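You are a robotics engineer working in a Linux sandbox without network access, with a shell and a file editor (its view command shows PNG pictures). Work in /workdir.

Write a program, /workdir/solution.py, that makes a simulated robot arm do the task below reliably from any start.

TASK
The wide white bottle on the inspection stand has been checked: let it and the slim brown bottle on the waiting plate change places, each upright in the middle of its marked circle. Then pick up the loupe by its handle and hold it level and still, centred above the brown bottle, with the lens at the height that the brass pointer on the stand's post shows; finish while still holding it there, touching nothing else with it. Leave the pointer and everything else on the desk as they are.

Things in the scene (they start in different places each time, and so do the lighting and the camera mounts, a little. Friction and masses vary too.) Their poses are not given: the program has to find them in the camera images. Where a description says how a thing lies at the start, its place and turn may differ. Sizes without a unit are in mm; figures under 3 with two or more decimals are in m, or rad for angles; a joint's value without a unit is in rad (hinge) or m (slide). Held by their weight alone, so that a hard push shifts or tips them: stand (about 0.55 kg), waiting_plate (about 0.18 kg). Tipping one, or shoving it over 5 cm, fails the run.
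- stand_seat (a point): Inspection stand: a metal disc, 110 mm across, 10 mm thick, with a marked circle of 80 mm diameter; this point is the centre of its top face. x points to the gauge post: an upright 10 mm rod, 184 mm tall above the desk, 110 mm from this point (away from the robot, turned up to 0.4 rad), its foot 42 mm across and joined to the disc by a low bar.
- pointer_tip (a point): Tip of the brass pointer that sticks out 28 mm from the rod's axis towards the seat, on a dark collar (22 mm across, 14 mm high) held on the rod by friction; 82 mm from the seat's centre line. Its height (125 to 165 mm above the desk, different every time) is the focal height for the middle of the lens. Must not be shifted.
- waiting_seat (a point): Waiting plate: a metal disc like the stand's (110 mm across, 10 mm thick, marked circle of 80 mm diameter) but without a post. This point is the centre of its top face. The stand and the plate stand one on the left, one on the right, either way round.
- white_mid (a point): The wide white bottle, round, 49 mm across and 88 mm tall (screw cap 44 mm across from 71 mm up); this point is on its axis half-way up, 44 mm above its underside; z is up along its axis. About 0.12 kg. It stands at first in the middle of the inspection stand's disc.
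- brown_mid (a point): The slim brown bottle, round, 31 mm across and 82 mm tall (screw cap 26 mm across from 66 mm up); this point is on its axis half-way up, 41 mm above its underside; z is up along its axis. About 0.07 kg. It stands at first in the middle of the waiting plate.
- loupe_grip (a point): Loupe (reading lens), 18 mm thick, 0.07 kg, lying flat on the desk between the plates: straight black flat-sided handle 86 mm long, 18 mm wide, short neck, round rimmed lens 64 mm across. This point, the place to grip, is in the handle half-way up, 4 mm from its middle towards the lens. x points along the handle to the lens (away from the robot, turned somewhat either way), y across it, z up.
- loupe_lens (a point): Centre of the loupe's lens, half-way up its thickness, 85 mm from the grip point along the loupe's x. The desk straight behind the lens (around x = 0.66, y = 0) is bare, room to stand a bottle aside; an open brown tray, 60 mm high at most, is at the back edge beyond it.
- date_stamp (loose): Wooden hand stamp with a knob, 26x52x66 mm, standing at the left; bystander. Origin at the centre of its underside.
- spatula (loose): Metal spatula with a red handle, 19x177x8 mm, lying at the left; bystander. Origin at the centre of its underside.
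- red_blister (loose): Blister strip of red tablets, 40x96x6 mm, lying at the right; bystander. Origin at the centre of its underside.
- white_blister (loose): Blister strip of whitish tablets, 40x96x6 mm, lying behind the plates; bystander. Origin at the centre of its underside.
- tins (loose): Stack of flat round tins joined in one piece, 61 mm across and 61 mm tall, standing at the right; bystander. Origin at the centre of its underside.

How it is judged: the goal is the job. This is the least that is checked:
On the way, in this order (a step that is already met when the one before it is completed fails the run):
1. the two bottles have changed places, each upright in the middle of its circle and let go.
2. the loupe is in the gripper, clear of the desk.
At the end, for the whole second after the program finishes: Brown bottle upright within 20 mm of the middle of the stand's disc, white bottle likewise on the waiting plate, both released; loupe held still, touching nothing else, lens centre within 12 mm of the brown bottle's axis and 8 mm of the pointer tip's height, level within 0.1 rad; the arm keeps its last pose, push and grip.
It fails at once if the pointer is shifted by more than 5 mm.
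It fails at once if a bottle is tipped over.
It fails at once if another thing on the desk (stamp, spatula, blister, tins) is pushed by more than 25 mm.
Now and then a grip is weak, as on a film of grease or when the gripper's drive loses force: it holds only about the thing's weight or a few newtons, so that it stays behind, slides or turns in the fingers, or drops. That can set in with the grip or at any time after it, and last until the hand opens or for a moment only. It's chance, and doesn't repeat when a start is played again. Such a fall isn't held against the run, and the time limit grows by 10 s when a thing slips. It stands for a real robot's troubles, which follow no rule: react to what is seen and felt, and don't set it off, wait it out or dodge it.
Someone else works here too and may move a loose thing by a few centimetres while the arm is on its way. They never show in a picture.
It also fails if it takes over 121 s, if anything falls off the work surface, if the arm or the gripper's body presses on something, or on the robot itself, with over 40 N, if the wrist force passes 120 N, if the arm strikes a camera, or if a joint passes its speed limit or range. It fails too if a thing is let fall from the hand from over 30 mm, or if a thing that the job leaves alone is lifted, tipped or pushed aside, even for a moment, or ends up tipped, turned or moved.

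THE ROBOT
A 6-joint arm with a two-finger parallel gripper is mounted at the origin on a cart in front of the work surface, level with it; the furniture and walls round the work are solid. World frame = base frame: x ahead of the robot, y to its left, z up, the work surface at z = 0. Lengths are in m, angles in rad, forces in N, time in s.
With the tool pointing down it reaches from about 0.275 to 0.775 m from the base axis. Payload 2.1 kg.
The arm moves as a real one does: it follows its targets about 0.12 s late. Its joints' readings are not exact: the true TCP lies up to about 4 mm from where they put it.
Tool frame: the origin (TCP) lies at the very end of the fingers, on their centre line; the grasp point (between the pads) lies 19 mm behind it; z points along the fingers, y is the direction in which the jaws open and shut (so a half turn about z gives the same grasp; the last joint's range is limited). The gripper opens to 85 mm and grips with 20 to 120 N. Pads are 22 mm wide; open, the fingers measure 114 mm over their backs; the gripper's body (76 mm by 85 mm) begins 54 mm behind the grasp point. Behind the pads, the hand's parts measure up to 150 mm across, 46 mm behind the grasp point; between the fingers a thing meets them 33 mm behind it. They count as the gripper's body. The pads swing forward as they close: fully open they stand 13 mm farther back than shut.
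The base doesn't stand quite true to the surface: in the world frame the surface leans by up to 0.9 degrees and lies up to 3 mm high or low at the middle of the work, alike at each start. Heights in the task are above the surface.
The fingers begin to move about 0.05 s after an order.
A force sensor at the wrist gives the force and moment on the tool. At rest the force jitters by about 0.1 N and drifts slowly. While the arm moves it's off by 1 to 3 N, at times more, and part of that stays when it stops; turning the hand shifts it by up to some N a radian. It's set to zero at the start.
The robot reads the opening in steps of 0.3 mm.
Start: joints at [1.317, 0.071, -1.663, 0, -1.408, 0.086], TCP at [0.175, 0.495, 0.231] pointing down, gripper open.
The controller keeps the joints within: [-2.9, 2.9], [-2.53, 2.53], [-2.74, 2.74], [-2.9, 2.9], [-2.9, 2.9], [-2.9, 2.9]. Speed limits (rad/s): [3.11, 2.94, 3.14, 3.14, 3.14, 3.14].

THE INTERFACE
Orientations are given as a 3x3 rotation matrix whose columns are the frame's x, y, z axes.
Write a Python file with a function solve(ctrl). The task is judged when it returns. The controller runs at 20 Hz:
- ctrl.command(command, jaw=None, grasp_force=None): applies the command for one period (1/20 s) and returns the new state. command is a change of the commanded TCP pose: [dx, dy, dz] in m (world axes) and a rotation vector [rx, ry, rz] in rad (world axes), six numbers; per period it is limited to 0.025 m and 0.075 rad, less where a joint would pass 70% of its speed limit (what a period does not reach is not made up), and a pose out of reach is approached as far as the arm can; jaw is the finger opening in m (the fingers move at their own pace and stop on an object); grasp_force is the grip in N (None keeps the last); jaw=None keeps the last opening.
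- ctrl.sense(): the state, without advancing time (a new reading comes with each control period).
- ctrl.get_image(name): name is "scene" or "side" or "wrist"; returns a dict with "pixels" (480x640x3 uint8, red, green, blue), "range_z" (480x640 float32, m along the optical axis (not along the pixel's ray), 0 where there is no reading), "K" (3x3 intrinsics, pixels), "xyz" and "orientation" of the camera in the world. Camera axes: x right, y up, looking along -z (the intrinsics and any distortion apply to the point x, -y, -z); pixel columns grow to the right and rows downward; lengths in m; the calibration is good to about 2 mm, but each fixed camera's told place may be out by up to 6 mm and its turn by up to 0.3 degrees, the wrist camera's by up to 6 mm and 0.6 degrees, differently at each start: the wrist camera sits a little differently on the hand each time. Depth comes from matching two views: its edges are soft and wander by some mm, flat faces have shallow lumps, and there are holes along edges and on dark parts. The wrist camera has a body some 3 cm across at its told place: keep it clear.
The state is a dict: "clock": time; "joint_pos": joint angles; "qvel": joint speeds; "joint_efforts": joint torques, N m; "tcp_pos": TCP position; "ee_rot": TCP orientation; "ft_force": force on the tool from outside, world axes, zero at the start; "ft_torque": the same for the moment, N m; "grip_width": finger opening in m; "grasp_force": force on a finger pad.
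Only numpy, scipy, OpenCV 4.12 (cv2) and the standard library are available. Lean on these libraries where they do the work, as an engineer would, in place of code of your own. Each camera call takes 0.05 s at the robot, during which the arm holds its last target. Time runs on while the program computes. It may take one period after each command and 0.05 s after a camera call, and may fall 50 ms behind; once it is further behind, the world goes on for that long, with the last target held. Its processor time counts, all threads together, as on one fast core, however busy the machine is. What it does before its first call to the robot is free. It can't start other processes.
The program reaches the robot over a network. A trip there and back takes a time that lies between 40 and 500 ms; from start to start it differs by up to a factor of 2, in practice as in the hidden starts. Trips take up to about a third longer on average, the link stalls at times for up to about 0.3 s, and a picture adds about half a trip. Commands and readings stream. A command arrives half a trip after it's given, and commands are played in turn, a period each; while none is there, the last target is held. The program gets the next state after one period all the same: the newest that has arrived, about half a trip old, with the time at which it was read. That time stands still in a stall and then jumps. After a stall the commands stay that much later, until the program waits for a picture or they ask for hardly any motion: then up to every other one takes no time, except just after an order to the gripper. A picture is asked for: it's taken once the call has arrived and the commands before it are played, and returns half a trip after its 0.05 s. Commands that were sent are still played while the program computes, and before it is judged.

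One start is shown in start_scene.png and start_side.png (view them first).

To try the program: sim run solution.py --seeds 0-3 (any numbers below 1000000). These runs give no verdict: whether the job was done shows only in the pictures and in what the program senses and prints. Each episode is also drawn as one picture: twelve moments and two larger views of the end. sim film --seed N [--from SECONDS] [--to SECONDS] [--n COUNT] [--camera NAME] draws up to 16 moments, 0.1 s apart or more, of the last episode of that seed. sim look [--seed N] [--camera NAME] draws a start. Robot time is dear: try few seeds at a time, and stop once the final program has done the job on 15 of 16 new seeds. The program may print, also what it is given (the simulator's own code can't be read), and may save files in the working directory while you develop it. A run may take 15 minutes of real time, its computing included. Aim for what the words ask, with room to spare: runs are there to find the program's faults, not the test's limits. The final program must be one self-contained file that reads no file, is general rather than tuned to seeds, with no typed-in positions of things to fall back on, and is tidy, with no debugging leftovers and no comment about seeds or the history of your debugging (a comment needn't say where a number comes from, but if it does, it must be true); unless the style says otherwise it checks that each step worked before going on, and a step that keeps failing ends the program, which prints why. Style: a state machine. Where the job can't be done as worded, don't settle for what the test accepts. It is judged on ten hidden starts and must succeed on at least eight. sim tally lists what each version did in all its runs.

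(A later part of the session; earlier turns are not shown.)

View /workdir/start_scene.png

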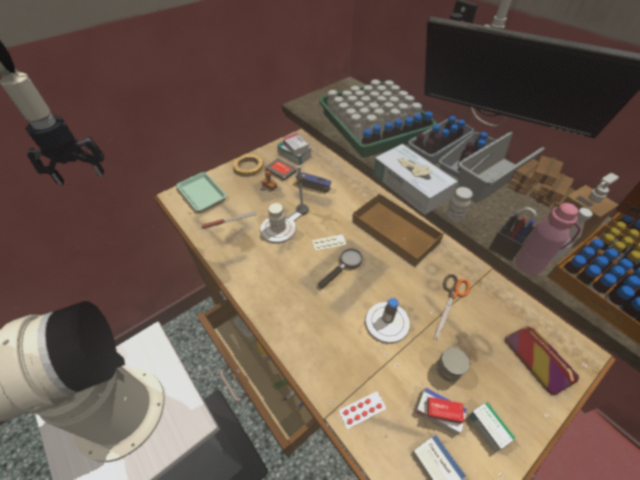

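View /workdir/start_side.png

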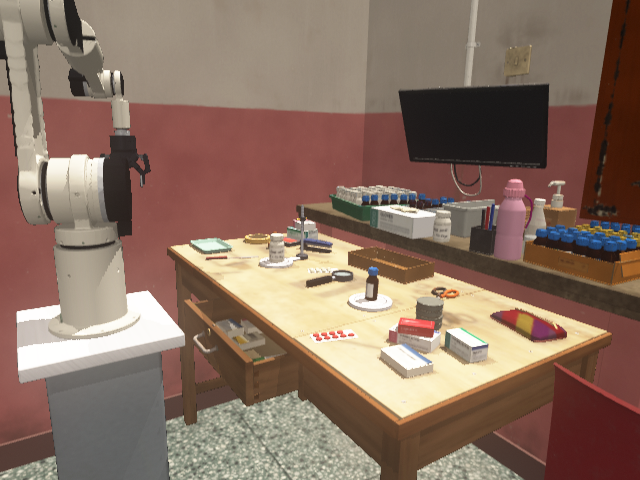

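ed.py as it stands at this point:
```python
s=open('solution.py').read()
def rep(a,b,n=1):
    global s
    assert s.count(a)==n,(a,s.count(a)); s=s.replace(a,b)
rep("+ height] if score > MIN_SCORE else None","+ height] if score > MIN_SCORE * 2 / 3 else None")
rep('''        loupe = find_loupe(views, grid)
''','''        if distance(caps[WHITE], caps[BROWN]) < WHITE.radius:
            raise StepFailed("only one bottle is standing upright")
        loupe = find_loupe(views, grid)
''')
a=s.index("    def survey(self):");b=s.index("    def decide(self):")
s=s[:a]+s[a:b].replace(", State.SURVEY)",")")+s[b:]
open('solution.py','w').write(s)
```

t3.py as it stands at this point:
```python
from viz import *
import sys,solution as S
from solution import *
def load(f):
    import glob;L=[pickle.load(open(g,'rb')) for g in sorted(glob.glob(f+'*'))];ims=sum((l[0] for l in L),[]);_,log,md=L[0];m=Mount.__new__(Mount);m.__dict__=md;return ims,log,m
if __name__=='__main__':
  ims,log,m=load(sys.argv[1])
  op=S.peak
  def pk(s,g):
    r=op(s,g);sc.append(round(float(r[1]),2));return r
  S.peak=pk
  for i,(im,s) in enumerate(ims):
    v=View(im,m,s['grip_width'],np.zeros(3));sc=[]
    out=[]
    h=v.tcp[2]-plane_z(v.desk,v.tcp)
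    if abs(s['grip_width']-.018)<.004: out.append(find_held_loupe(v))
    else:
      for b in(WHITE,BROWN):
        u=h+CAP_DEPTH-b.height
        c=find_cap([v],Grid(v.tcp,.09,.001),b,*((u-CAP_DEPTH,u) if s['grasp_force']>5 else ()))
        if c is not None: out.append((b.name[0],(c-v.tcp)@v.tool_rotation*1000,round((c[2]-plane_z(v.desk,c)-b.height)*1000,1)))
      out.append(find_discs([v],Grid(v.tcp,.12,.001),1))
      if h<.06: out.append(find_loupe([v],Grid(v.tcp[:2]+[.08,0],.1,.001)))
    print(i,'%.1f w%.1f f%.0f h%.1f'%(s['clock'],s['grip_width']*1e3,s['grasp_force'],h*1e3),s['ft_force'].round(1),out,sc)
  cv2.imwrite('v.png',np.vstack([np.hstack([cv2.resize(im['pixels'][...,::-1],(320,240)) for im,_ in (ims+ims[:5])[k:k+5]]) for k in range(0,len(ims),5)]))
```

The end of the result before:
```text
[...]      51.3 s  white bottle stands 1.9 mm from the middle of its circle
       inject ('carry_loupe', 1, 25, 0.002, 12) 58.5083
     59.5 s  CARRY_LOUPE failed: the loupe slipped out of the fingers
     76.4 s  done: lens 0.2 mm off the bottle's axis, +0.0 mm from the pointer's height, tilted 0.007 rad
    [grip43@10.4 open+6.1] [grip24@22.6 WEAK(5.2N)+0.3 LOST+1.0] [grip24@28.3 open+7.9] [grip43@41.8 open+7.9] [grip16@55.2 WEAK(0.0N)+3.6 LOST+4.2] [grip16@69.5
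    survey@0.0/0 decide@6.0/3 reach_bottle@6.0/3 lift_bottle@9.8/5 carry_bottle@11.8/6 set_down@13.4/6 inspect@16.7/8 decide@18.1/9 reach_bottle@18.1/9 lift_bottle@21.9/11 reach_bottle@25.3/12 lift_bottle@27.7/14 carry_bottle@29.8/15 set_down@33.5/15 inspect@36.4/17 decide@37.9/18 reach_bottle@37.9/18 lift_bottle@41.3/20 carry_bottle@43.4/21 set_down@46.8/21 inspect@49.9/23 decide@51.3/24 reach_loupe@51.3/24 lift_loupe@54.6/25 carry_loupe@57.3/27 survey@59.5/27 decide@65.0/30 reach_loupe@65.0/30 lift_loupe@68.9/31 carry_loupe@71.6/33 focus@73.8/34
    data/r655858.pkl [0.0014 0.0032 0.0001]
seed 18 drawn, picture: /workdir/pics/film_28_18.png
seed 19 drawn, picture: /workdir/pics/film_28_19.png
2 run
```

```bash
cd /workdir; awk 'length>120{print FILENAME": "FNR}' solution.py; sed -n '1,60p;455,790p' solution.py
```

```text
"""Swap two bottles between their plates, then hold a loupe at the pointer's height.

Everything is measured with the wrist camera. Heights ("h") are taken above the
desk plane seen in the same picture, and the camera's place on the hand is
corrected from the finger pads, so that calibration errors largely cancel.
A hand pose is (x, y, z, yaw, tilt): yaw is the heading of the tool's x axis,
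the camera's side, and a positive tilt swings the fingertips towards that side.
"""
from collections import Counter, namedtuple
from enum import Enum, auto

import cv2
import numpy as np
from scipy.spatial.transform import Rotation

# The things on the desk
Bottle = namedtuple("Bottle", "name radius cap_radius height")
WHITE = Bottle("white bottle", 0.0245, 0.022, 0.088)
BROWN = Bottle("brown bottle", 0.0155, 0.013, 0.082)
DISC_RADIUS, DISC_HEIGHT = 0.055, 0.010
POST_OFFSET, POST_HEIGHT = 0.110, 0.184
POINTER_OFFSET, POINTER_RANGE = 0.082, (0.125, 0.165)
POINTER_RIDGE = 0.0025          # the pointer's upper side above its axis
LENS_RADIUS, LENS_OFFSET = 0.032, 0.085
LOUPE_THICKNESS = HANDLE_WIDTH = 0.018
GLASS_RISE = 0.0024             # the glass's upper face above the lens centre

# The hand
PERIOD = 0.05
JAW_OPEN, JAW_LOUPE = 0.085, 0.042
PAD_FRONT, PAD_TIP = 0.011, -0.0171     # tool x and z of an open pad's edges, as seen in depth
BOTTLE_FORCE, LOUPE_FORCE = 30.0, 60.0
CONTACT_FORCE = 12.0

# Motion
FAST, CARRY, SLOW, CREEP = 0.30, 0.14, 0.06, 0.025      # m/s
TURN_SPEED = 1.0                                        # rad/s
TRAVEL_Z = POST_HEIGHT + 0.035
CAP_DEPTH = 0.014       # TCP below the cap's top: a slipping bottle leaves the fingers, undragged
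CARRY_HEIGHT = 0.027    # a carried bottle's underside: clears the loupe, yet only a short fall
HANDLE_RISE = 0.005     # the middle of the gripped handle above the TCP
WANTED_CLEARANCE = 0.025
LOOK_TILT = 0.3         # turns the camera straight down
SURVEY_POSES = [(x, y, 0.40, 0.0, LOOK_TILT) for x, y in ((0.47, 0.22), (0.57, 0.03), (0.47, -0.14))]
AREA_CENTRE, AREA_HALF = np.array([0.56, 0.0]), np.array([0.24, 0.46])
REACH = (0.33, 0.72)

MIN_SCORE = 0.27        # of a round face's template match
SEAT_TOLERANCE = 0.008
MAX_FAILURES = 4


class StepFailed(Exception):
    """A step did not work; `then` is the state to go on from, by default the same again."""

    def __init__(self, reason, then=None):
        super().__init__(reason)
        self.then = then


        self.seats = {BROWN: stand, WHITE: plate}
        self.grid = Grid(AREA_CENTRE, AREA_HALF, 0.004)
        self.relief = np.full(self.grid.shape, np.nan)
        self.clutter = []

    def on_stand(self, offset):
        return self.seats[BROWN] + offset * direction(self.post_heading)

    def seated(self, bottle):
        return distance(self.caps[bottle], self.seats[bottle]) < SEAT_TOLERANCE

    def add_to_relief(self, view, held=None):
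        """Enter a view in the height map. The bottles and the post are kept apart from it."""
        keep = np.all(np.abs(view.solid[:, :2] - AREA_CENTRE) < AREA_HALF, axis=1)
        if held:
            keep &= distance(view.solid, view.tcp) > held.radius + 0.01
        cells = np.ravel_multi_index(self.grid.index(view.solid[keep]), self.grid.shape)
        counts = np.bincount(cells, minlength=self.relief.size)
        means = np.bincount(cells, view.heights()[keep], self.relief.size) / np.where(counts, counts, np.nan)
        self.relief = np.fmax(self.relief, means.reshape(self.grid.shape))
        for centre, radius in [(self.on_stand(POST_OFFSET), 0.04)] + [(c, 0.035) for c in self.caps.values()]:
            self.relief[(distance(self.grid.xy, centre) < radius) & (self.relief > DISC_HEIGHT)] = DISC_HEIGHT
        tall = cv2.dilate(np.nan_to_num(self.relief), np.ones((5, 5), np.uint8))[::5, ::5]
        xy = self.grid.xy[::5, ::5][tall > 0.022]
        self.clutter = list(np.c_[xy, plane_z(self.desk, xy) + tall[tall > 0.022], np.full(len(xy), 0.012)])

    def obstacles(self, without=None):
        found = [(*xy, plane_z(self.desk, xy) + top, radius) for xy, top, radius in (
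            (self.on_stand(POST_OFFSET), POST_HEIGHT, 0.014),
            (self.on_stand(POST_OFFSET + 0.015), POINTER_RANGE[1] + 0.005, 0.008),
            (self.on_stand(POINTER_OFFSET + 0.006), POINTER_RANGE[1] + 0.005, 0.007))]
        return found + [(*cap, b.radius) for b, cap in self.caps.items() if b is not without] + self.clutter

    def bare_radius(self):
        """Map of the distance to the nearest cell that is not seen to be bare desk."""
        bare = cv2.medianBlur((np.abs(self.relief) < 0.003).astype(np.uint8), 3)
        return cv2.distanceTransform(np.pad(bare, 1), cv2.DIST_L2, 5)[1:-1, 1:-1] * self.grid.cell

    def parking_place(self, bottle):
        """Bare desk for a bottle, on a short way to its seat and out of the other's way."""
        xy, room, other = self.grid.xy, self.bare_radius(), self.caps[BROWN if bottle is WHITE else WHITE]
        stand, plate = self.seats[BROWN], self.seats[WHITE]
        lane = np.abs((xy - stand) @ direction(bearing(plate - stand) + np.pi / 2))
        reach = distance(xy, (0, 0))
        allowed = (room > bottle.radius + 0.02) & (reach > REACH[0]) & (reach < REACH[1])
        for thing in (stand, plate, other, self.on_stand(POST_OFFSET)):
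            allowed &= distance(xy, thing) > 0.125
        cost = (distance(xy, self.caps[bottle]) + distance(xy, self.seats[bottle])
                - 4 * np.minimum(room, 0.065) - 3 * np.minimum(lane, 0.08))
        return xy[allowed][np.argmin(cost[allowed])] if allowed.any() else None

    def best_pose(self, poses, costs, spheres, without=None):
        """The cheapest pose that has room, or None if the hand fits nowhere."""
        gaps = clearance(poses, spheres, self.obstacles(without))
        best = np.argmin(costs + 100 * np.maximum(WANTED_CLEARANCE - gaps, 0))
        return poses[best] if gaps[best] > 0.003 else None

    def cap_pose(self, bottle, xy, z):
        yaws = np.linspace(-1.5, 1.5, 31)
        poses = np.array([(*xy[:2], z, yaw, 0.0) for yaw in yaws])
        return self.best_pose(poses, np.abs(yaws), hand_spheres(JAW_OPEN), bottle)

    def route(self, start, goal, spheres, held=None):
        """A short, free curve between two poses. A held bottle is kept above bare desk where it
        can be, so that it would land upright. None if there is no free curve."""
        s = np.linspace(0, 1, 25)[:, None]
        line = start + s * (goal - start)
        line[:, 2] += s[:, 0] * (1 - s[:, 0]) * abs(goal[2] - start[2])
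        aside = np.r_[direction(bearing(goal - start) + np.pi / 2), 0, 0, 0]
        bends = np.linspace(-0.2, 0.2, 9)
        curves = np.array([line + 3 * s * (1 - s) * ((1 - s) * a + s * b) * aside for a in bends for b in bends])
        gaps = clearance(curves.reshape(-1, 5), spheres, self.obstacles(held)).reshape(len(curves), -1)
        reach = distance(curves, (0, 0))
        weight = 1 + 2000 * np.maximum(WANTED_CLEARANCE - gaps, 0) + 100 * ((reach < 0.3) | (reach > 0.76))
        cells = self.grid.index(curves)
        weight += 20 * (self.relief[cells] < -0.01)
        if held:
            weight += 4 * (self.bare_radius()[cells] < held.radius)
        best = np.argmin((distance(curves[:, 1:], curves[:, :-1]) * weight[:, 1:]).sum(axis=1))
        return curves[best] if gaps[best].min() > min(0.003, gaps[best, 0] - 0.002) else None


# --------------------------------------------------------------------------- the job

class State(Enum):
    SURVEY = auto()
    DECIDE = auto()
    REACH_BOTTLE = auto()
    LIFT_BOTTLE = auto()
    CARRY_BOTTLE = auto()
    SET_DOWN = auto()
    INSPECT = auto()
    REACH_LOUPE = auto()
    LIFT_LOUPE = auto()
    CARRY_LOUPE = auto()
    FOCUS = auto()
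    LAY_LOUPE_DOWN = auto()
    DONE = auto()


class Job:
    """The state machine: each state is the method of the same name and returns the next state."""

    def __init__(self, ctrl):
        self.arm = Arm(ctrl)
        self.mount = self.scene = None
        self.bottle = None          # the bottle being moved
        self.goal = None            # where to, and whether that is only a parking place
        self.parking = False
        self.focal_height = None
        self.loupe_pose = None      # the hand's pose when it took the loupe
        self.held_loupe = None

    def run(self):
        state, failures = State.SURVEY, Counter()
        while state is not State.DONE:
            try:
                following = getattr(self, state.name.lower())()
                failures[state], state = 0, following
            except StepFailed as failure:
                failures[state] += 1
                self.report(f"{state.name} failed: {failure}")
                if failures[state] >= MAX_FAILURES:
                    self.report(f"giving up, {state.name} keeps failing: {failure}")
                    return
                state = failure.then or state

    def report(self, text):
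        print(f"{self.arm.state['clock']:5.1f} s  {text}")

    def look(self):
        for _ in range(3):
            view = View(self.arm.picture(), self.mount, self.arm.width, self.scene.desk)
            if view.desk is not None:
                return view
        raise StepFailed("the desk is not to be seen")

    # ---- overview

    def survey(self):
        arm, images = self.arm, []
        if arm.pose[2] < TRAVEL_Z:
            arm.shift_z(TRAVEL_Z - arm.pose[2], FAST)
        arm.set_jaw(JAW_OPEN)
        for pose in SURVEY_POSES[::1 if arm.pose[1] > 0 else -1]:
            arm.travel(pose)
            images.append(arm.picture())
        if self.mount is None or not self.mount.valid:
            arm.wait(0.3)
            self.mount = Mount(images, arm.state)
            if not self.mount.valid:
                raise StepFailed("cannot calibrate the camera on the finger pads")
        views = [View(image, self.mount, arm.width, np.zeros(3)) for image in images]
        if any(view.desk is None for view in views):
            raise StepFailed("the desk is not to be seen")
        self.scene = self.read_scene(views)
        return State.DECIDE

    @staticmethod
    def read_scene(views):
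        grid = Grid(AREA_CENTRE, AREA_HALF, 0.002)
        discs = find_discs(views, grid, 2)
        if len(discs) < 2:
            raise StepFailed("the two discs are not found")
        plate, stand = sorted(discs, key=lambda disc: len(post_points(views, disc)))
        post = post_points(views, stand)
        if len(post) < 20:
            raise StepFailed("the stand's post is not found")
        caps = {bottle: find_cap(views, grid, bottle) for bottle in (WHITE, BROWN)}
        for bottle, cap in caps.items():
            if cap is None:
                raise StepFailed(f"the {bottle.name} is not standing upright anywhere")
        if distance(caps[WHITE], caps[BROWN]) < WHITE.radius:
            raise StepFailed("only one bottle is standing upright")
        loupe = find_loupe(views, grid)
        if loupe is None:
            raise StepFailed("the loupe is not found")
        desk = fit_plane(np.vstack([view.solid[::29] for view in views]), views[0].desk, (0.006, 0.004))
        scene = Scene(desk, stand, plate, bearing(np.median(post[:, :2], axis=0) - stand), caps, loupe)
        for view in views:
            scene.add_to_relief(view)
        return scene

    def decide(self):
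        scene = self.scene
        for bottle, other in ((BROWN, WHITE), (WHITE, BROWN)):
            if not scene.seated(bottle) and distance(scene.caps[other], scene.seats[bottle]) > 0.10:
                self.bottle, self.goal, self.parking = bottle, scene.seats[bottle], False
                return State.REACH_BOTTLE
        if not (scene.seated(WHITE) and scene.seated(BROWN)):
            self.bottle, self.goal, self.parking = WHITE, scene.parking_place(WHITE), True
            if self.goal is None:
                raise StepFailed("there is no room to stand a bottle aside", State.SURVEY)
            return State.REACH_BOTTLE
        if self.focal_height is None:
            self.bottle, self.goal, self.parking = BROWN, scene.seats[BROWN], False
            return State.INSPECT
        return State.REACH_LOUPE

    # ---- bottles

    def grasp_pose(self):
        cap = self.scene.caps[self.bottle]
        pose = self.scene.cap_pose(self.bottle, cap, cap[2] - CAP_DEPTH)
        if pose is None:
            raise StepFailed(f"no room for the hand at the {self.bottle.name}", State.SURVEY)
        return pose

    def locate_bottle(self, view):
        cap = find_cap([view], Grid(view.tcp, 0.09, 0.001), self.bottle)
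        if cap is None:
            raise StepFailed(f"the {self.bottle.name} is not where it should be", State.SURVEY)
        self.scene.caps[self.bottle] = cap
        return cap

    def held_bottle(self, view):
        """The held bottle's cap, and its underside's height above the desk."""
        bottle = self.bottle
        unslipped = view.tcp[2] - plane_z(view.desk, view.tcp) + CAP_DEPTH - bottle.height
        cap = find_cap([view], Grid(view.tcp, 0.045, 0.001), bottle, unslipped - CAP_DEPTH, unslipped)
        if not self.arm.holds(2 * bottle.cap_radius):
            self.drop_noticed()
        if cap is None:
            raise StepFailed(f"the {bottle.name} is not seen in the fingers")
        return cap, cap[2] - plane_z(view.desk, cap) - bottle.height

    def drop_noticed(self):
        raise StepFailed(f"the {self.bottle.name} slipped out of the fingers", State.SURVEY)

    def reach_bottle(self):
        """Bring the open fingers round the cap, looking again from close by in case it was moved."""
        arm, hover = self.arm, np.array([0, 0, CAP_DEPTH + 0.012, 0, 0])
        arm.set_jaw(JAW_OPEN)
        for _ in range(3):
            arm.travel(self.grasp_pose() + hover)
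            cap = self.locate_bottle(self.look())
            if distance(cap, arm.pose) < 0.008:
                break
        else:
            raise StepFailed(f"the {self.bottle.name} keeps moving", State.SURVEY)
        if not arm.descend(np.r_[cap[:2], cap[2] - CAP_DEPTH, arm.pose[3:]], SLOW):
            raise StepFailed("the fingers met something on the way down", State.SURVEY)
        if distance(self.locate_bottle(self.look()), arm.pose) > 0.004:
            arm.shift_z(hover[2], CARRY)
            raise StepFailed(f"the {self.bottle.name} is not between the fingers", State.REACH_BOTTLE)
        return State.LIFT_BOTTLE

    def lift_bottle(self):
        arm, bottle = self.arm, self.bottle
        standing = self.scene.caps[bottle]
        floor = DISC_HEIGHT * (standing[2] - plane_z(self.scene.desk, standing) - bottle.height > DISC_HEIGHT / 2)
        arm.close(BOTTLE_FORCE)
        if not arm.grips_firmly(2 * bottle.cap_radius, BOTTLE_FORCE):
            arm.open(JAW_OPEN)
            raise StepFailed(f"no firm grip on the {bottle.name}", State.REACH_BOTTLE)
        arm.shift_z(standing[2] - CAP_DEPTH + CARRY_HEIGHT - floor - arm.pose[2], SLOW)
        view = self.look()
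        if not arm.holds(2 * bottle.cap_radius):
            arm.shift_z(0.01, CARRY)
            arm.open(JAW_OPEN)
            raise StepFailed(f"the {bottle.name} stayed behind", State.REACH_BOTTLE)
        cap, underside = self.held_bottle(view)
        if cap[2] - view.tcp[2] < CAP_DEPTH - 0.003 or not arm.grips_firmly(2 * bottle.cap_radius, BOTTLE_FORCE):
            arm.descend(arm.pose - [0, 0, max(underside - floor, 0), 0, 0], CREEP)
            arm.open(JAW_OPEN)
            raise StepFailed(f"the grip on the {bottle.name} gave way", State.REACH_BOTTLE)
        return State.CARRY_BOTTLE

    def carry_bottle(self):
        arm, scene, bottle = self.arm, self.scene, self.bottle
        z = arm.pose[2] + plane_z(scene.desk, self.goal) - plane_z(scene.desk, arm.pose)
        goal = scene.cap_pose(bottle, self.goal, z - CARRY_HEIGHT + (0 if self.parking else DISC_HEIGHT))
        spheres = hand_spheres(arm.width) + bottle_spheres(bottle)
        route = None if goal is None else scene.route(arm.pose, np.r_[goal[:2], z, goal[3:]], spheres, bottle)
        if route is None:
            raise StepFailed(f"no free way for the {bottle.name}")
        if not arm.follow(route, CARRY, lambda: not arm.holds(2 * bottle.cap_radius)):
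            self.drop_noticed()
        return State.SET_DOWN

    def set_down(self):
        """Check the place again, then lower the bottle by the gap measured beneath it."""
        arm, scene, bottle = self.arm, self.scene, self.bottle
        view = self.look()
        cap, underside = self.held_bottle(view)
        if self.parking:
            floor = 0.0
            scene.add_to_relief(view, bottle)
            if scene.bare_radius()[scene.grid.index(self.goal)] < bottle.radius + 0.008:
                other_place = scene.parking_place(bottle)
                self.goal = self.goal if other_place is None else other_place
                raise StepFailed("the parking place is not free", State.CARRY_BOTTLE)
        else:
            floor = DISC_HEIGHT
            discs = find_discs([view], Grid(view.tcp, 0.12, 0.001), 1)
            if not discs:
                raise StepFailed("the disc is not seen under the bottle")
            self.goal = scene.seats[bottle] = discs[0]
            if distance(cap, self.goal) > 0.015:
                raise StepFailed("the disc has moved", State.CARRY_BOTTLE)
        xy = view.tcp[:2] + self.goal - cap[:2]
        arm.follow([np.r_[xy, arm.pose[2] - max(underside - floor - 0.009, 0), arm.pose[3:]]], SLOW)
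        _, underside = self.held_bottle(self.look())
        arm.descend(arm.pose - [0, 0, max(underside - floor, 0), 0, 0], CREEP)
        arm.wait(0.2)
        if not arm.open(min(JAW_OPEN, 2 * bottle.cap_radius + 0.035)):
            raise StepFailed("the fingers do not open")
        return State.INSPECT

    def inspect(self):
        """From above, see where the bottle stands; at the stand, read the pointer too."""
        arm, scene, bottle = self.arm, self.scene, self.bottle
        arm.travel(np.r_[self.goal, TRAVEL_Z, arm.pose[3], LOOK_TILT])
        view = self.look()
        cap = self.locate_bottle(view)
        if self.parking:
            self.report(f"{bottle.name} stood aside")
            return State.DECIDE
        discs = find_discs([view], Grid(view.tcp, 0.12, 0.001), 1)
        if not discs:
            raise StepFailed("the disc is not seen", State.SURVEY)
        scene.seats[bottle] = discs[0]
        self.report(f"{bottle.name} stands {1000 * distance(cap, discs[0]):.1f} mm from the middle of its circle")
        if not scene.seated(bottle):
            raise StepFailed(f"the {bottle.name} is off the middle", State.DECIDE)
        if bottle is BROWN:
            self.focal_height = find_pointer_height(view, discs[0], scene.post_heading)
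            if self.focal_height is None:
                raise StepFailed("the pointer is not seen", State.SURVEY)
            self.report(f"pointer at {1000 * self.focal_height:.1f} mm")
        return State.DECIDE

    # ---- loupe

    def handle_pose(self, desk):
        """The grasp on the handle; the hand leans back if the camera needs the room."""
```

```bash
cd /workdir; cat > ed.py <<'E'
s=open('solution.py').read()
def rep(a,b,n=1):
    global s
    assert s.count(a)==n,(a,s.count(a)); s=s.replace(a,b)
rep('''    def obstacles(self, without=None):
''','''    def obstacles(self, without):
        """Upright cylinders (x, y, top, radius) for all but the given bottle or, if None, the loupe."""
        clutter, middle = self.clutter, (self.loupe.lens + self.loupe.grip) / 2
        if without is None:
            clutter = [c for c in clutter if distance(c, middle) > 0.11 or c[2] - plane_z(self.desk, c) > 0.045]
''')
rep("if b is not without] + self.clutter","if b is not without] + clutter")
rep("def best_pose(self, poses, costs, spheres, without=None):","def best_pose(self, poses, costs, spheres, bottle=None):")
rep("self.obstacles(without))","self.obstacles(bottle))")
rep('''        self.goal = None            # where to, and whether that is only a parking place
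        self.parking = False
''','''        self.goal = None            # where it goes
        self.parking = False        # whether that is only a place to stand it aside
''')
open('solution.py','w').write(s)
E
python3 ed.py; sim run solution.py --seeds 100-103
```

```text
seed 100: ran (60.98 s, 0.67 s of it while the program computed)
  peaks (forces smoothed over 0.04 s; joint_speed as a share of its limit): {'wrist_N': 10.12, 'joint_speed': 0.33}
  printed:
     20.1 s  white bottle stood aside
     34.9 s  brown bottle stands 2.5 mm from the middle of its circle
     34.9 s  pointer at 145.3 mm
     48.7 s  white bottle stands 2.8 mm from the middle of its circle
     59.5 s  done: lens 0.2 mm off the bottle's axis, +0.4 mm from the pointer's height, tilted 0.001 rad
seed 101: ran (68.02 s, 0.79 s of it while the program computed)
  peaks (forces smoothed over 0.04 s; joint_speed as a share of its limit): {'wrist_N': 12.1, 'joint_speed': 0.31}
  printed:
     20.6 s  white bottle stood aside
     35.6 s  brown bottle stands 3.1 mm from the middle of its circle
     35.6 s  pointer at 140.5 mm
     50.3 s  white bottle stands 2.2 mm from the middle of its circle
     56.5 s  LIFT_LOUPE failed: no firm grip on the loupe
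     66.6 s  done: lens 0.4 mm off the bottle's axis, -1.2 mm from the pointer's height, tilted 0.008 rad
seed 102: ran (64.18 s, 0.59 s of it while the program computed)
  peaks (forces smoothed over 0.04 s; joint_speed as a share of its limit): {'wrist_N': 10.78, 'joint_speed': 0.38}; upsets: ['loupe was moved 26 mm at 9.2 s']
  printed:
     21.9 s  white bottle stood aside
     36.5 s  brown bottle stands 2.7 mm from the middle of its circle
     36.5 s  pointer at 131.2 mm
     49.6 s  white bottle stands 1.5 mm from the middle of its circle
     62.8 s  done: lens 0.5 mm off the bottle's axis, +0.4 mm from the pointer's height, tilted 0.005 rad
seed 103: ran (63.68 s, 0.67 s of it while the program computed)
  peaks (forces smoothed over 0.04 s; joint_speed as a share of its limit): {'wrist_N': 10.21, 'joint_speed': 0.32}; upsets: ['loupe was moved 18 mm at 8.8 s']
  printed:
     20.4 s  white bottle stood aside
     35.2 s  brown bottle stands 3.8 mm from the middle of its circle
     35.2 s  pointer at 127.9 mm
     48.9 s  white bottle stands 2.4 mm from the middle of its circle
     62.2 s  done: lens 0.5 mm off the bottle's axis, -0.7 mm from the pointer's height, tilted 0.006 rad
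seed 100 drawn, picture: /workdir/pics/film_32_100.png
seed 101 drawn, picture: /workdir/pics/film_32_101.png
seed 102 drawn, picture: /workdir/pics/film_32_102.png
seed 103 drawn, picture: /workdir/pics/film_32_103.png
4 run
```

```bash
cd /workdir; sim run solution.py --seeds 104-109
```

View /workdir/pics/film_32_103.png

```text
seed 104: ran (63.73 s, 1.38 s of it while the program computed)
  peaks (forces smoothed over 0.04 s; joint_speed as a share of its limit): {'wrist_N': 12.44, 'joint_speed': 0.31}
  printed:
     20.0 s  white bottle stood aside
     34.0 s  brown bottle stands 2.1 mm from the middle of its circle
     34.0 s  pointer at 136.5 mm
     46.8 s  white bottle stands 2.1 mm from the middle of its circle
     46.9 s  REACH_LOUPE failed: no room for the hand at the loupe
     52.3 s  REACH_LOUPE failed: no room for the hand at the loupe
     57.2 s  REACH_LOUPE failed: no room for the hand at the loupe
     62.2 s  REACH_LOUPE failed: no room for the hand at the loupe
     62.2 s  giving up, REACH_LOUPE keeps failing: no room for the hand at the loupe
seed 105: ran (73.64 s, 0.91 s of it while the program computed)
  peaks (forces smoothed over 0.04 s; joint_speed as a share of its limit): {'wrist_N': 11.55, 'joint_speed': 0.32}; upsets: ['loupe was moved 29 mm at 14.9 s']
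  printed:
     22.1 s  white bottle stood aside
     37.7 s  brown bottle stands 4.3 mm from the middle of its circle
     37.7 s  pointer at 144.4 mm
     51.4 s  white bottle stands 1.8 mm from the middle of its circle
     54.1 s  REACH_LOUPE failed: the loupe is not where it should be
     72.2 s  done: lens 0.2 mm off the bottle's axis, +1.9 mm from the pointer's height, tilted 0.012 rad
seed 106: ran (63.39 s, 0.61 s of it while the program computed)
  peaks (forces smoothed over 0.04 s; joint_speed as a share of its limit): {'wrist_N': 10.85, 'joint_speed': 0.36}
  printed:
     21.8 s  white bottle stood aside
     37.0 s  brown bottle stands 3.0 mm from the middle of its circle
     37.0 s  pointer at 141.3 mm
     50.7 s  white bottle stands 1.9 mm from the middle of its circle
     61.9 s  done: lens 0.5 mm off the bottle's axis, -1.5 mm from the pointer's height, tilted 0.014 rad
seed 107: ran (60.53 s, 0.71 s of it while the program computed)
  peaks (forces smoothed over 0.04 s; joint_speed as a share of its limit): {'wrist_N': 12.04, 'joint_speed': 0.35}
  printed:
     20.3 s  white bottle stood aside
     34.9 s  brown bottle stands 2.9 mm from the middle of its circle
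     34.9 s  pointer at 137.8 mm
     48.0 s  white bottle stands 2.5 mm from the middle of its circle
     59.1 s  done: lens 0.6 mm off the bottle's axis, +1.4 mm from the pointer's height, tilted 0.012 rad
seed 108: ran (60.69 s, 0.32 s of it while the program computed)
  peaks (forces smoothed over 0.04 s; joint_speed as a share of its limit): {'wrist_N': 11.63, 'joint_speed': 0.43}; upsets: ['loupe was moved 27 mm at 8.2 s']
  printed:
     19.2 s  white bottle stood aside
     33.5 s  brown bottle stands 2.3 mm from the middle of its circle
     33.5 s  pointer at 134.3 mm
     46.2 s  white bottle stands 2.0 mm from the middle of its circle
     59.3 s  done: lens 0.1 mm off the bottle's axis, +0.5 mm from the pointer's height, tilted 0.006 rad
seed 109: ran (84.46 s, 1.82 s of it while the program computed)
  peaks (forces smoothed over 0.04 s; joint_speed as a share of its limit): {'wrist_N': 10.65, 'joint_speed': 0.34}
  printed:
     21.4 s  white bottle stood aside
     37.0 s  brown bottle stands 3.1 mm from the middle of its circle
     37.0 s  pointer at 130.7 mm
     50.7 s  white bottle stands 2.4 mm from the middle of its circle
     57.0 s  LIFT_LOUPE failed: the loupe turned in the fingers
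     72.1 s  LIFT_LOUPE failed: no firm grip on the loupe
     83.0 s  done: lens 0.7 mm off the bottle's axis, +0.2 mm from the pointer's height, tilted 0.002 rad
seed 104 drawn, picture: /workdir/pics/film_38_104.png
seed 105 drawn, picture: /workdir/pics/film_38_105.png
seed 106 drawn, picture: /workdir/pics/film_38_106.png
seed 107 drawn, picture: /workdir/pics/film_38_107.png
seed 108 drawn, picture: /workdir/pics/film_38_108.png
seed 109 drawn, picture: /workdir/pics/film_38_109.png
6 run
```

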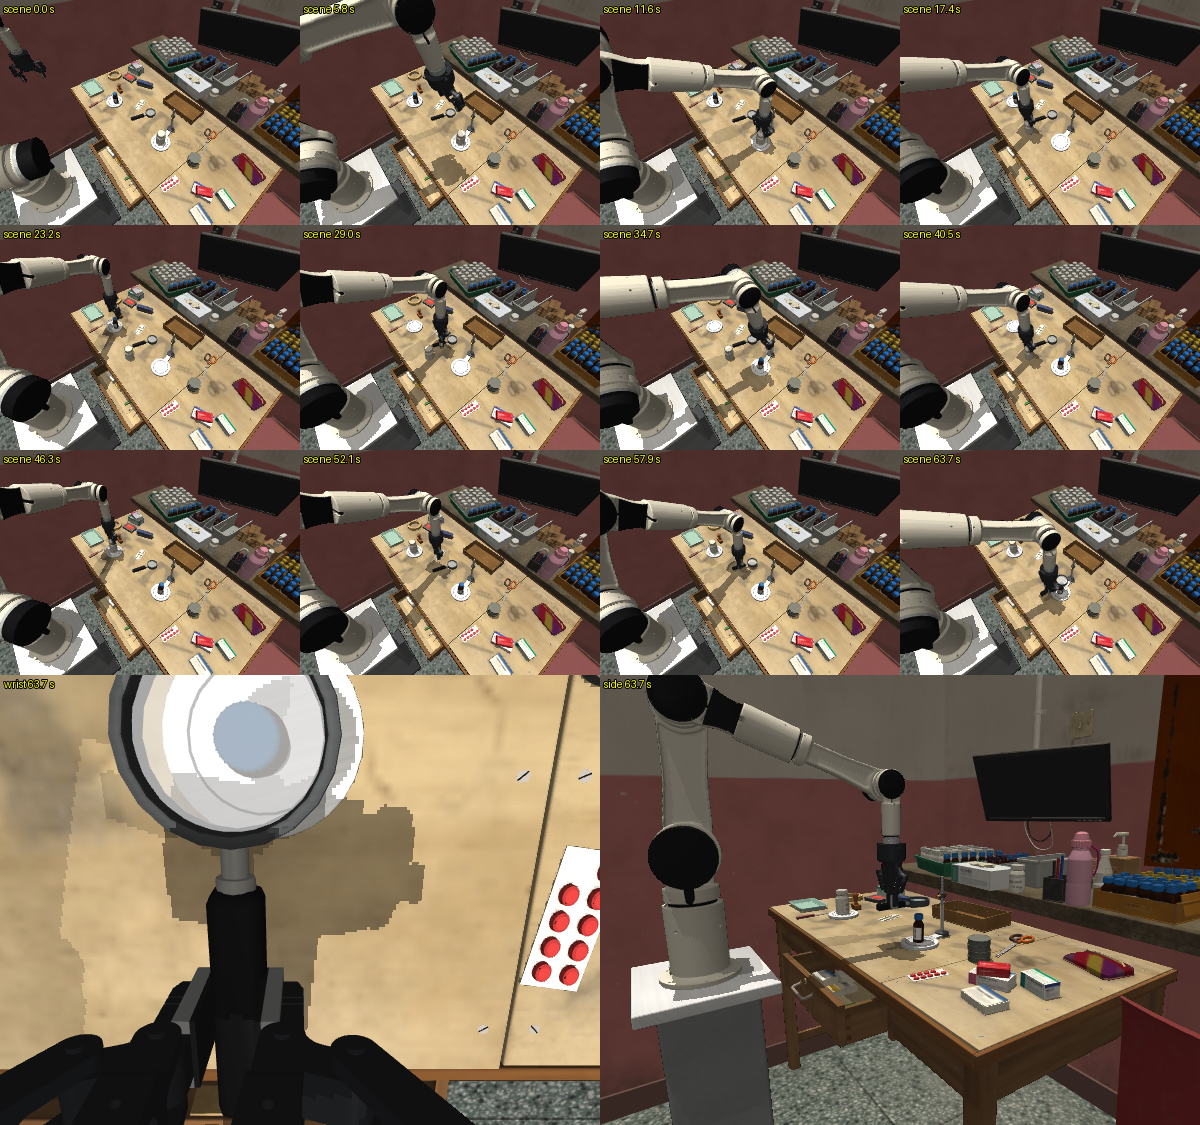

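```bash
cd /workdir; cat > sv.py <<'E'
import importlib.util,pickle
spec=importlib.util.spec_from_file_location('sol','/workdir/dbg.py');D=importlib.util.module_from_spec(spec);spec.loader.exec_module(D)
def solve(ctrl):
    r=D.Rec(ctrl);j=D.S.Job(r);j.survey();s=j.scene;print(s.seats.values(),s.post_heading,s.loupe)
    pickle.dump((r.ims,r.log,j.mount.__dict__),open('/workdir/data/s104.pkl.0','wb'))
E
sim run sv.py --seeds 104; python3 -c "
from t3 import *
ims,log,m=load('data/s104.pkl')
cv2.imwrite('v.png',np.hstack([im['pixels'][...,::-1] for im,_ in ims]))
sc=Job.read_scene([View(im,m,s['grip_width'],np.zeros(3)) for im,s in ims]);L=sc.loupe
print(sc.on_stand(.11),np.array(sc.obstacles(None)))
for t in (-.3,0,.15,.3,.45,.6):
  p=np.array([[*L.grip,.008,L.heading,t]]);print(t,np.array([clearance(p,[s],sc.obstacles(None))[0] for s in hand_spheres(.042)]).round(3))
"
```

View /workdir/v.png

```text
seed 104: ran (7.87 s, 0.27 s of it while the program computed)
  peaks (forces smoothed over 0.04 s; joint_speed as a share of its limit): {'wrist_N': 1.18, 'joint_speed': 0.22}
  printed:
    dict_values([array([0.48 , 0.226]), array([ 0.442, -0.188])]) -0.3402376208456284 Loupe(lens=array([0.652, 0.108]), grip=array([0.56749997, 0.1172057 ]), heading=np.float64(-0.108515229048435), grip_height=0.003999999999999999)
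seed 104 drawn, picture: /workdir/pics/film_39_104.png
1 run
[0.5837 0.1893] [[ 0.5837  0.1893  0.1879  0.014 ]
 [ 0.5978  0.1843  0.174   0.008 ]
 [ 0.563   0.1966  0.1736  0.007 ]
 [ 0.4793  0.2196  0.1004  0.0245]
 [ 0.4473 -0.1735  0.0915  0.0155]
 [ 0.5    -0.44    0.0246  0.012 ]
 [ 0.5    -0.42    0.0426  0.012 ]
 [ 0.5    -0.4     0.0237  0.012 ]
 [ 0.52   -0.46    0.0429  0.012 ]
 [ 0.52   -0.44    0.0454  0.012 ]
 [ 0.52   -0.42    0.0452  0.012 ]
 [ 0.52   -0.4     0.0278  0.012 ]
 [ 0.54   -0.46    0.0447  0.012 ]
 [ 0.54   -0.44    0.0456  0.012 ]
 [ 0.54   -0.42    0.0457  0.012 ]
 [ 0.54   -0.4     0.0348  0.012 ]
 [ 0.56   -0.46    0.0465  0.012 ]
 [ 0.56   -0.44    0.0461  0.012 ]
 [ 0.56   -0.42    0.0352  0.012 ]
 [ 0.56   -0.4     0.0251  0.012 ]
 [ 0.58   -0.46    0.0453  0.012 ]
 [ 0.58   -0.44    0.0248  0.012 ]
 [ 0.58   -0.36    0.056   0.012 ]
 [ 0.58   -0.34    0.0613  0.012 ]
 [ 0.58   -0.32    0.062   0.012 ]
 [ 0.58   -0.3     0.0402  0.012 ]
 [ 0.6    -0.36    0.0611  0.012 ]
 [ 0.6    -0.34    0.0615  0.012 ]
 [ 0.6    -0.32    0.062   0.012 ]
 [ 0.6    -0.3     0.0622  0.012 ]
 [ 0.62   -0.36    0.0615  0.012 ]
 [ 0.62   -0.34    0.0615  0.012 ]
 [ 0.62   -0.32    0.062   0.012 ]
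 [ 0.62   -0.3     0.0617  0.012 ]
 [ 0.64   -0.34    0.0572  0.012 ]
 [ 0.64   -0.32    0.0615  0.012 ]
 [ 0.66    0.38    0.0708  0.012 ]
 [ 0.66    0.4     0.0675  0.012 ]
 [ 0.74    0.36    0.0423  0.012 ]
 [ 0.76    0.3     0.0298  0.012 ]
 [ 0.76    0.32    0.0463  0.012 ]
 [ 0.76    0.34    0.0466  0.012 ]
 [ 0.78   -0.1     0.0271  0.012 ]
 [ 0.78   -0.08    0.0407  0.012 ]
 [ 0.78   -0.06    0.0417  0.012 ]
 [ 0.78   -0.04    0.0402  0.012 ]
 [ 0.78   -0.02    0.0386  0.012 ]
 [ 0.78    0.      0.0394  0.012 ]
 [ 0.78    0.02    0.0416  0.012 ]
 [ 0.78    0.04    0.0375  0.012 ]
 [ 0.78    0.06    0.0391  0.012 ]
 [ 0.78    0.08    0.0414  0.012 ]
 [ 0.78    0.1     0.041   0.012 ]
 [ 0.78    0.28    0.0337  0.012 ]
 [ 0.78    0.3     0.0462  0.012 ]
 [ 0.78    0.32    0.0471  0.012 ]
 [ 0.78    0.34    0.0471  0.012 ]
 [ 0.8    -0.14    0.0431  0.012 ]
 [ 0.8    -0.12    0.0406  0.012 ]
 [ 0.8    -0.1     0.0395  0.012 ]
 [ 0.8    -0.06    0.0349  0.012 ]
 [ 0.8     0.1     0.0427  0.012 ]
 [ 0.8     0.26    0.0431  0.012 ]
 [ 0.8     0.28    0.0471  0.012 ]
 [ 0.8     0.3     0.0471  0.012 ]
 [ 0.8     0.32    0.0459  0.012 ]
 [ 0.8     0.34    0.0316  0.012 ]]
-0.3 [ 0.099  0.069  0.018  0.021  0.02  -0.014  0.021  0.013  0.073  0.072  0.092  0.067  0.061]
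0 [ 0.075  0.051  0.014  0.021  0.021 -0.015  0.015  0.021  0.073  0.073  0.092  0.062  0.065]
0.15 [ 0.066  0.047  0.018  0.021  0.022 -0.01   0.013  0.029  0.073  0.073  0.093  0.061  0.07 ]
0.3 [ 0.06   0.046  0.027  0.022  0.024 -0.004  0.016  0.034  0.073  0.074  0.094  0.063  0.075]
0.45 [ 0.057  0.05   0.035  0.022  0.026 -0.     0.022  0.033  0.073  0.075  0.097  0.066  0.077]
0.6 [0.06  0.06  0.027 0.023 0.028 0.005 0.029 0.029 0.074 0.076 0.099 0.07  0.074]
```

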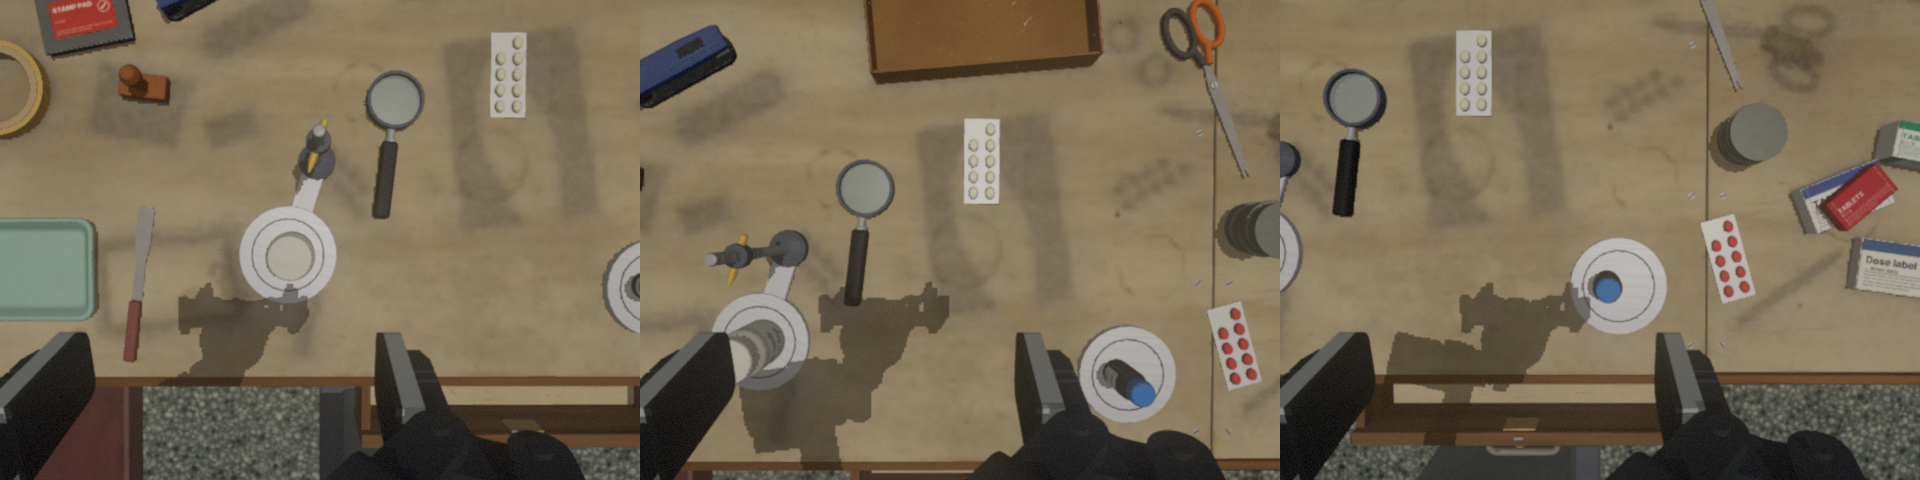

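```bash
cd /workdir; cat > kin.py <<'E'
from t3 import *
from scipy.optimize import least_squares
L=pickle.load(open('data/p1.pkl','rb'))[1]+load('data/r141716.pkl')[1]+load('data/r357321.pkl')[1];L=L[::7]
q=np.array([s['joint_pos'] for s in L]);p=np.array([s['tcp_pos'] for s in L]);R=np.array([s['ee_rot'] for s in L])
def fk(q,a):
    h,l1,l2,o,lt,dy,r0,e=a
    M=Rotation.from_euler('ZY',np.c_[q[:,0],q[:,1]-q[:,2]]);M1=Rotation.from_euler('ZY',q[:,:2]);M0=Rotation.from_euler('Z',q[:,0])
    return M0.apply([r0,dy,h])+M1.apply([0,0,l1])+M.apply([o,0,l2])
r=least_squares(lambda a:(fk(q,a)+a[4]*R[:,:,2]-p+a[7]*R[:,:,0]*0).ravel(),[.3,.4,.4,0,.3,0,0,0]);print(r.x,np.abs(r.fun).max());a=r.x
print('q3 range',q[:,2].min(),'q5',q[:,4].min(),q[:,4].max())
for seat in((.42,.11),(.42,.2),(.48,.2)):
  for t in(0,.3,.45):
    pose=np.array([seat[0]-.085,seat[1]-.085,.165,0,t]);W=pose[:3]-a[4]*tool_rotation(pose)[:,2]
    s=least_squares(lambda x:fk(x[None],a)[0]-W,[0,-.3,-2]);print(seat,t,W,s.x,s.cost<1e-8)
E
python3 kin.py
```

```text
[ 0.2945  0.3436  0.5084 -0.0035  0.3256 -0.0452 -0.004   0.    ] 0.019482887244547442
q3 range -2.337776079854378 q5 -1.4649082745448696 -0.9158508352839185
(0.42, 0.11) 0 [0.335  0.025  0.4906] [ 0.2094 -0.484  -2.2758] True
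(0.42, 0.11) 0.3 [0.2388 0.025  0.476 ] [ 0.2937 -0.8921 -2.5369] True
(0.42, 0.11) 0.45 [0.1934 0.025  0.4582] [ 0.3625 -1.1536 -2.6831] True
(0.42, 0.2) 0 [0.335  0.115  0.4906] [ 0.4586 -0.4171 -2.2291] True
(0.42, 0.2) 0.3 [0.2388 0.115  0.476 ] [ 0.6202 -0.7693 -2.4757] True
(0.42, 0.2) 0.45 [0.1934 0.115  0.4582] [ 0.7387 -0.9679 -2.6069] True
(0.48, 0.2) 0 [0.395  0.115  0.4906] [ 0.3934 -0.2234 -2.0779] True
(0.48, 0.2) 0.3 [0.2988 0.115  0.476 ] [ 0.5091 -0.5323 -2.3371] True
(0.48, 0.2) 0.45 [0.2534 0.115  0.4582] [ 0.5892 -0.6942 -2.4706] True
```

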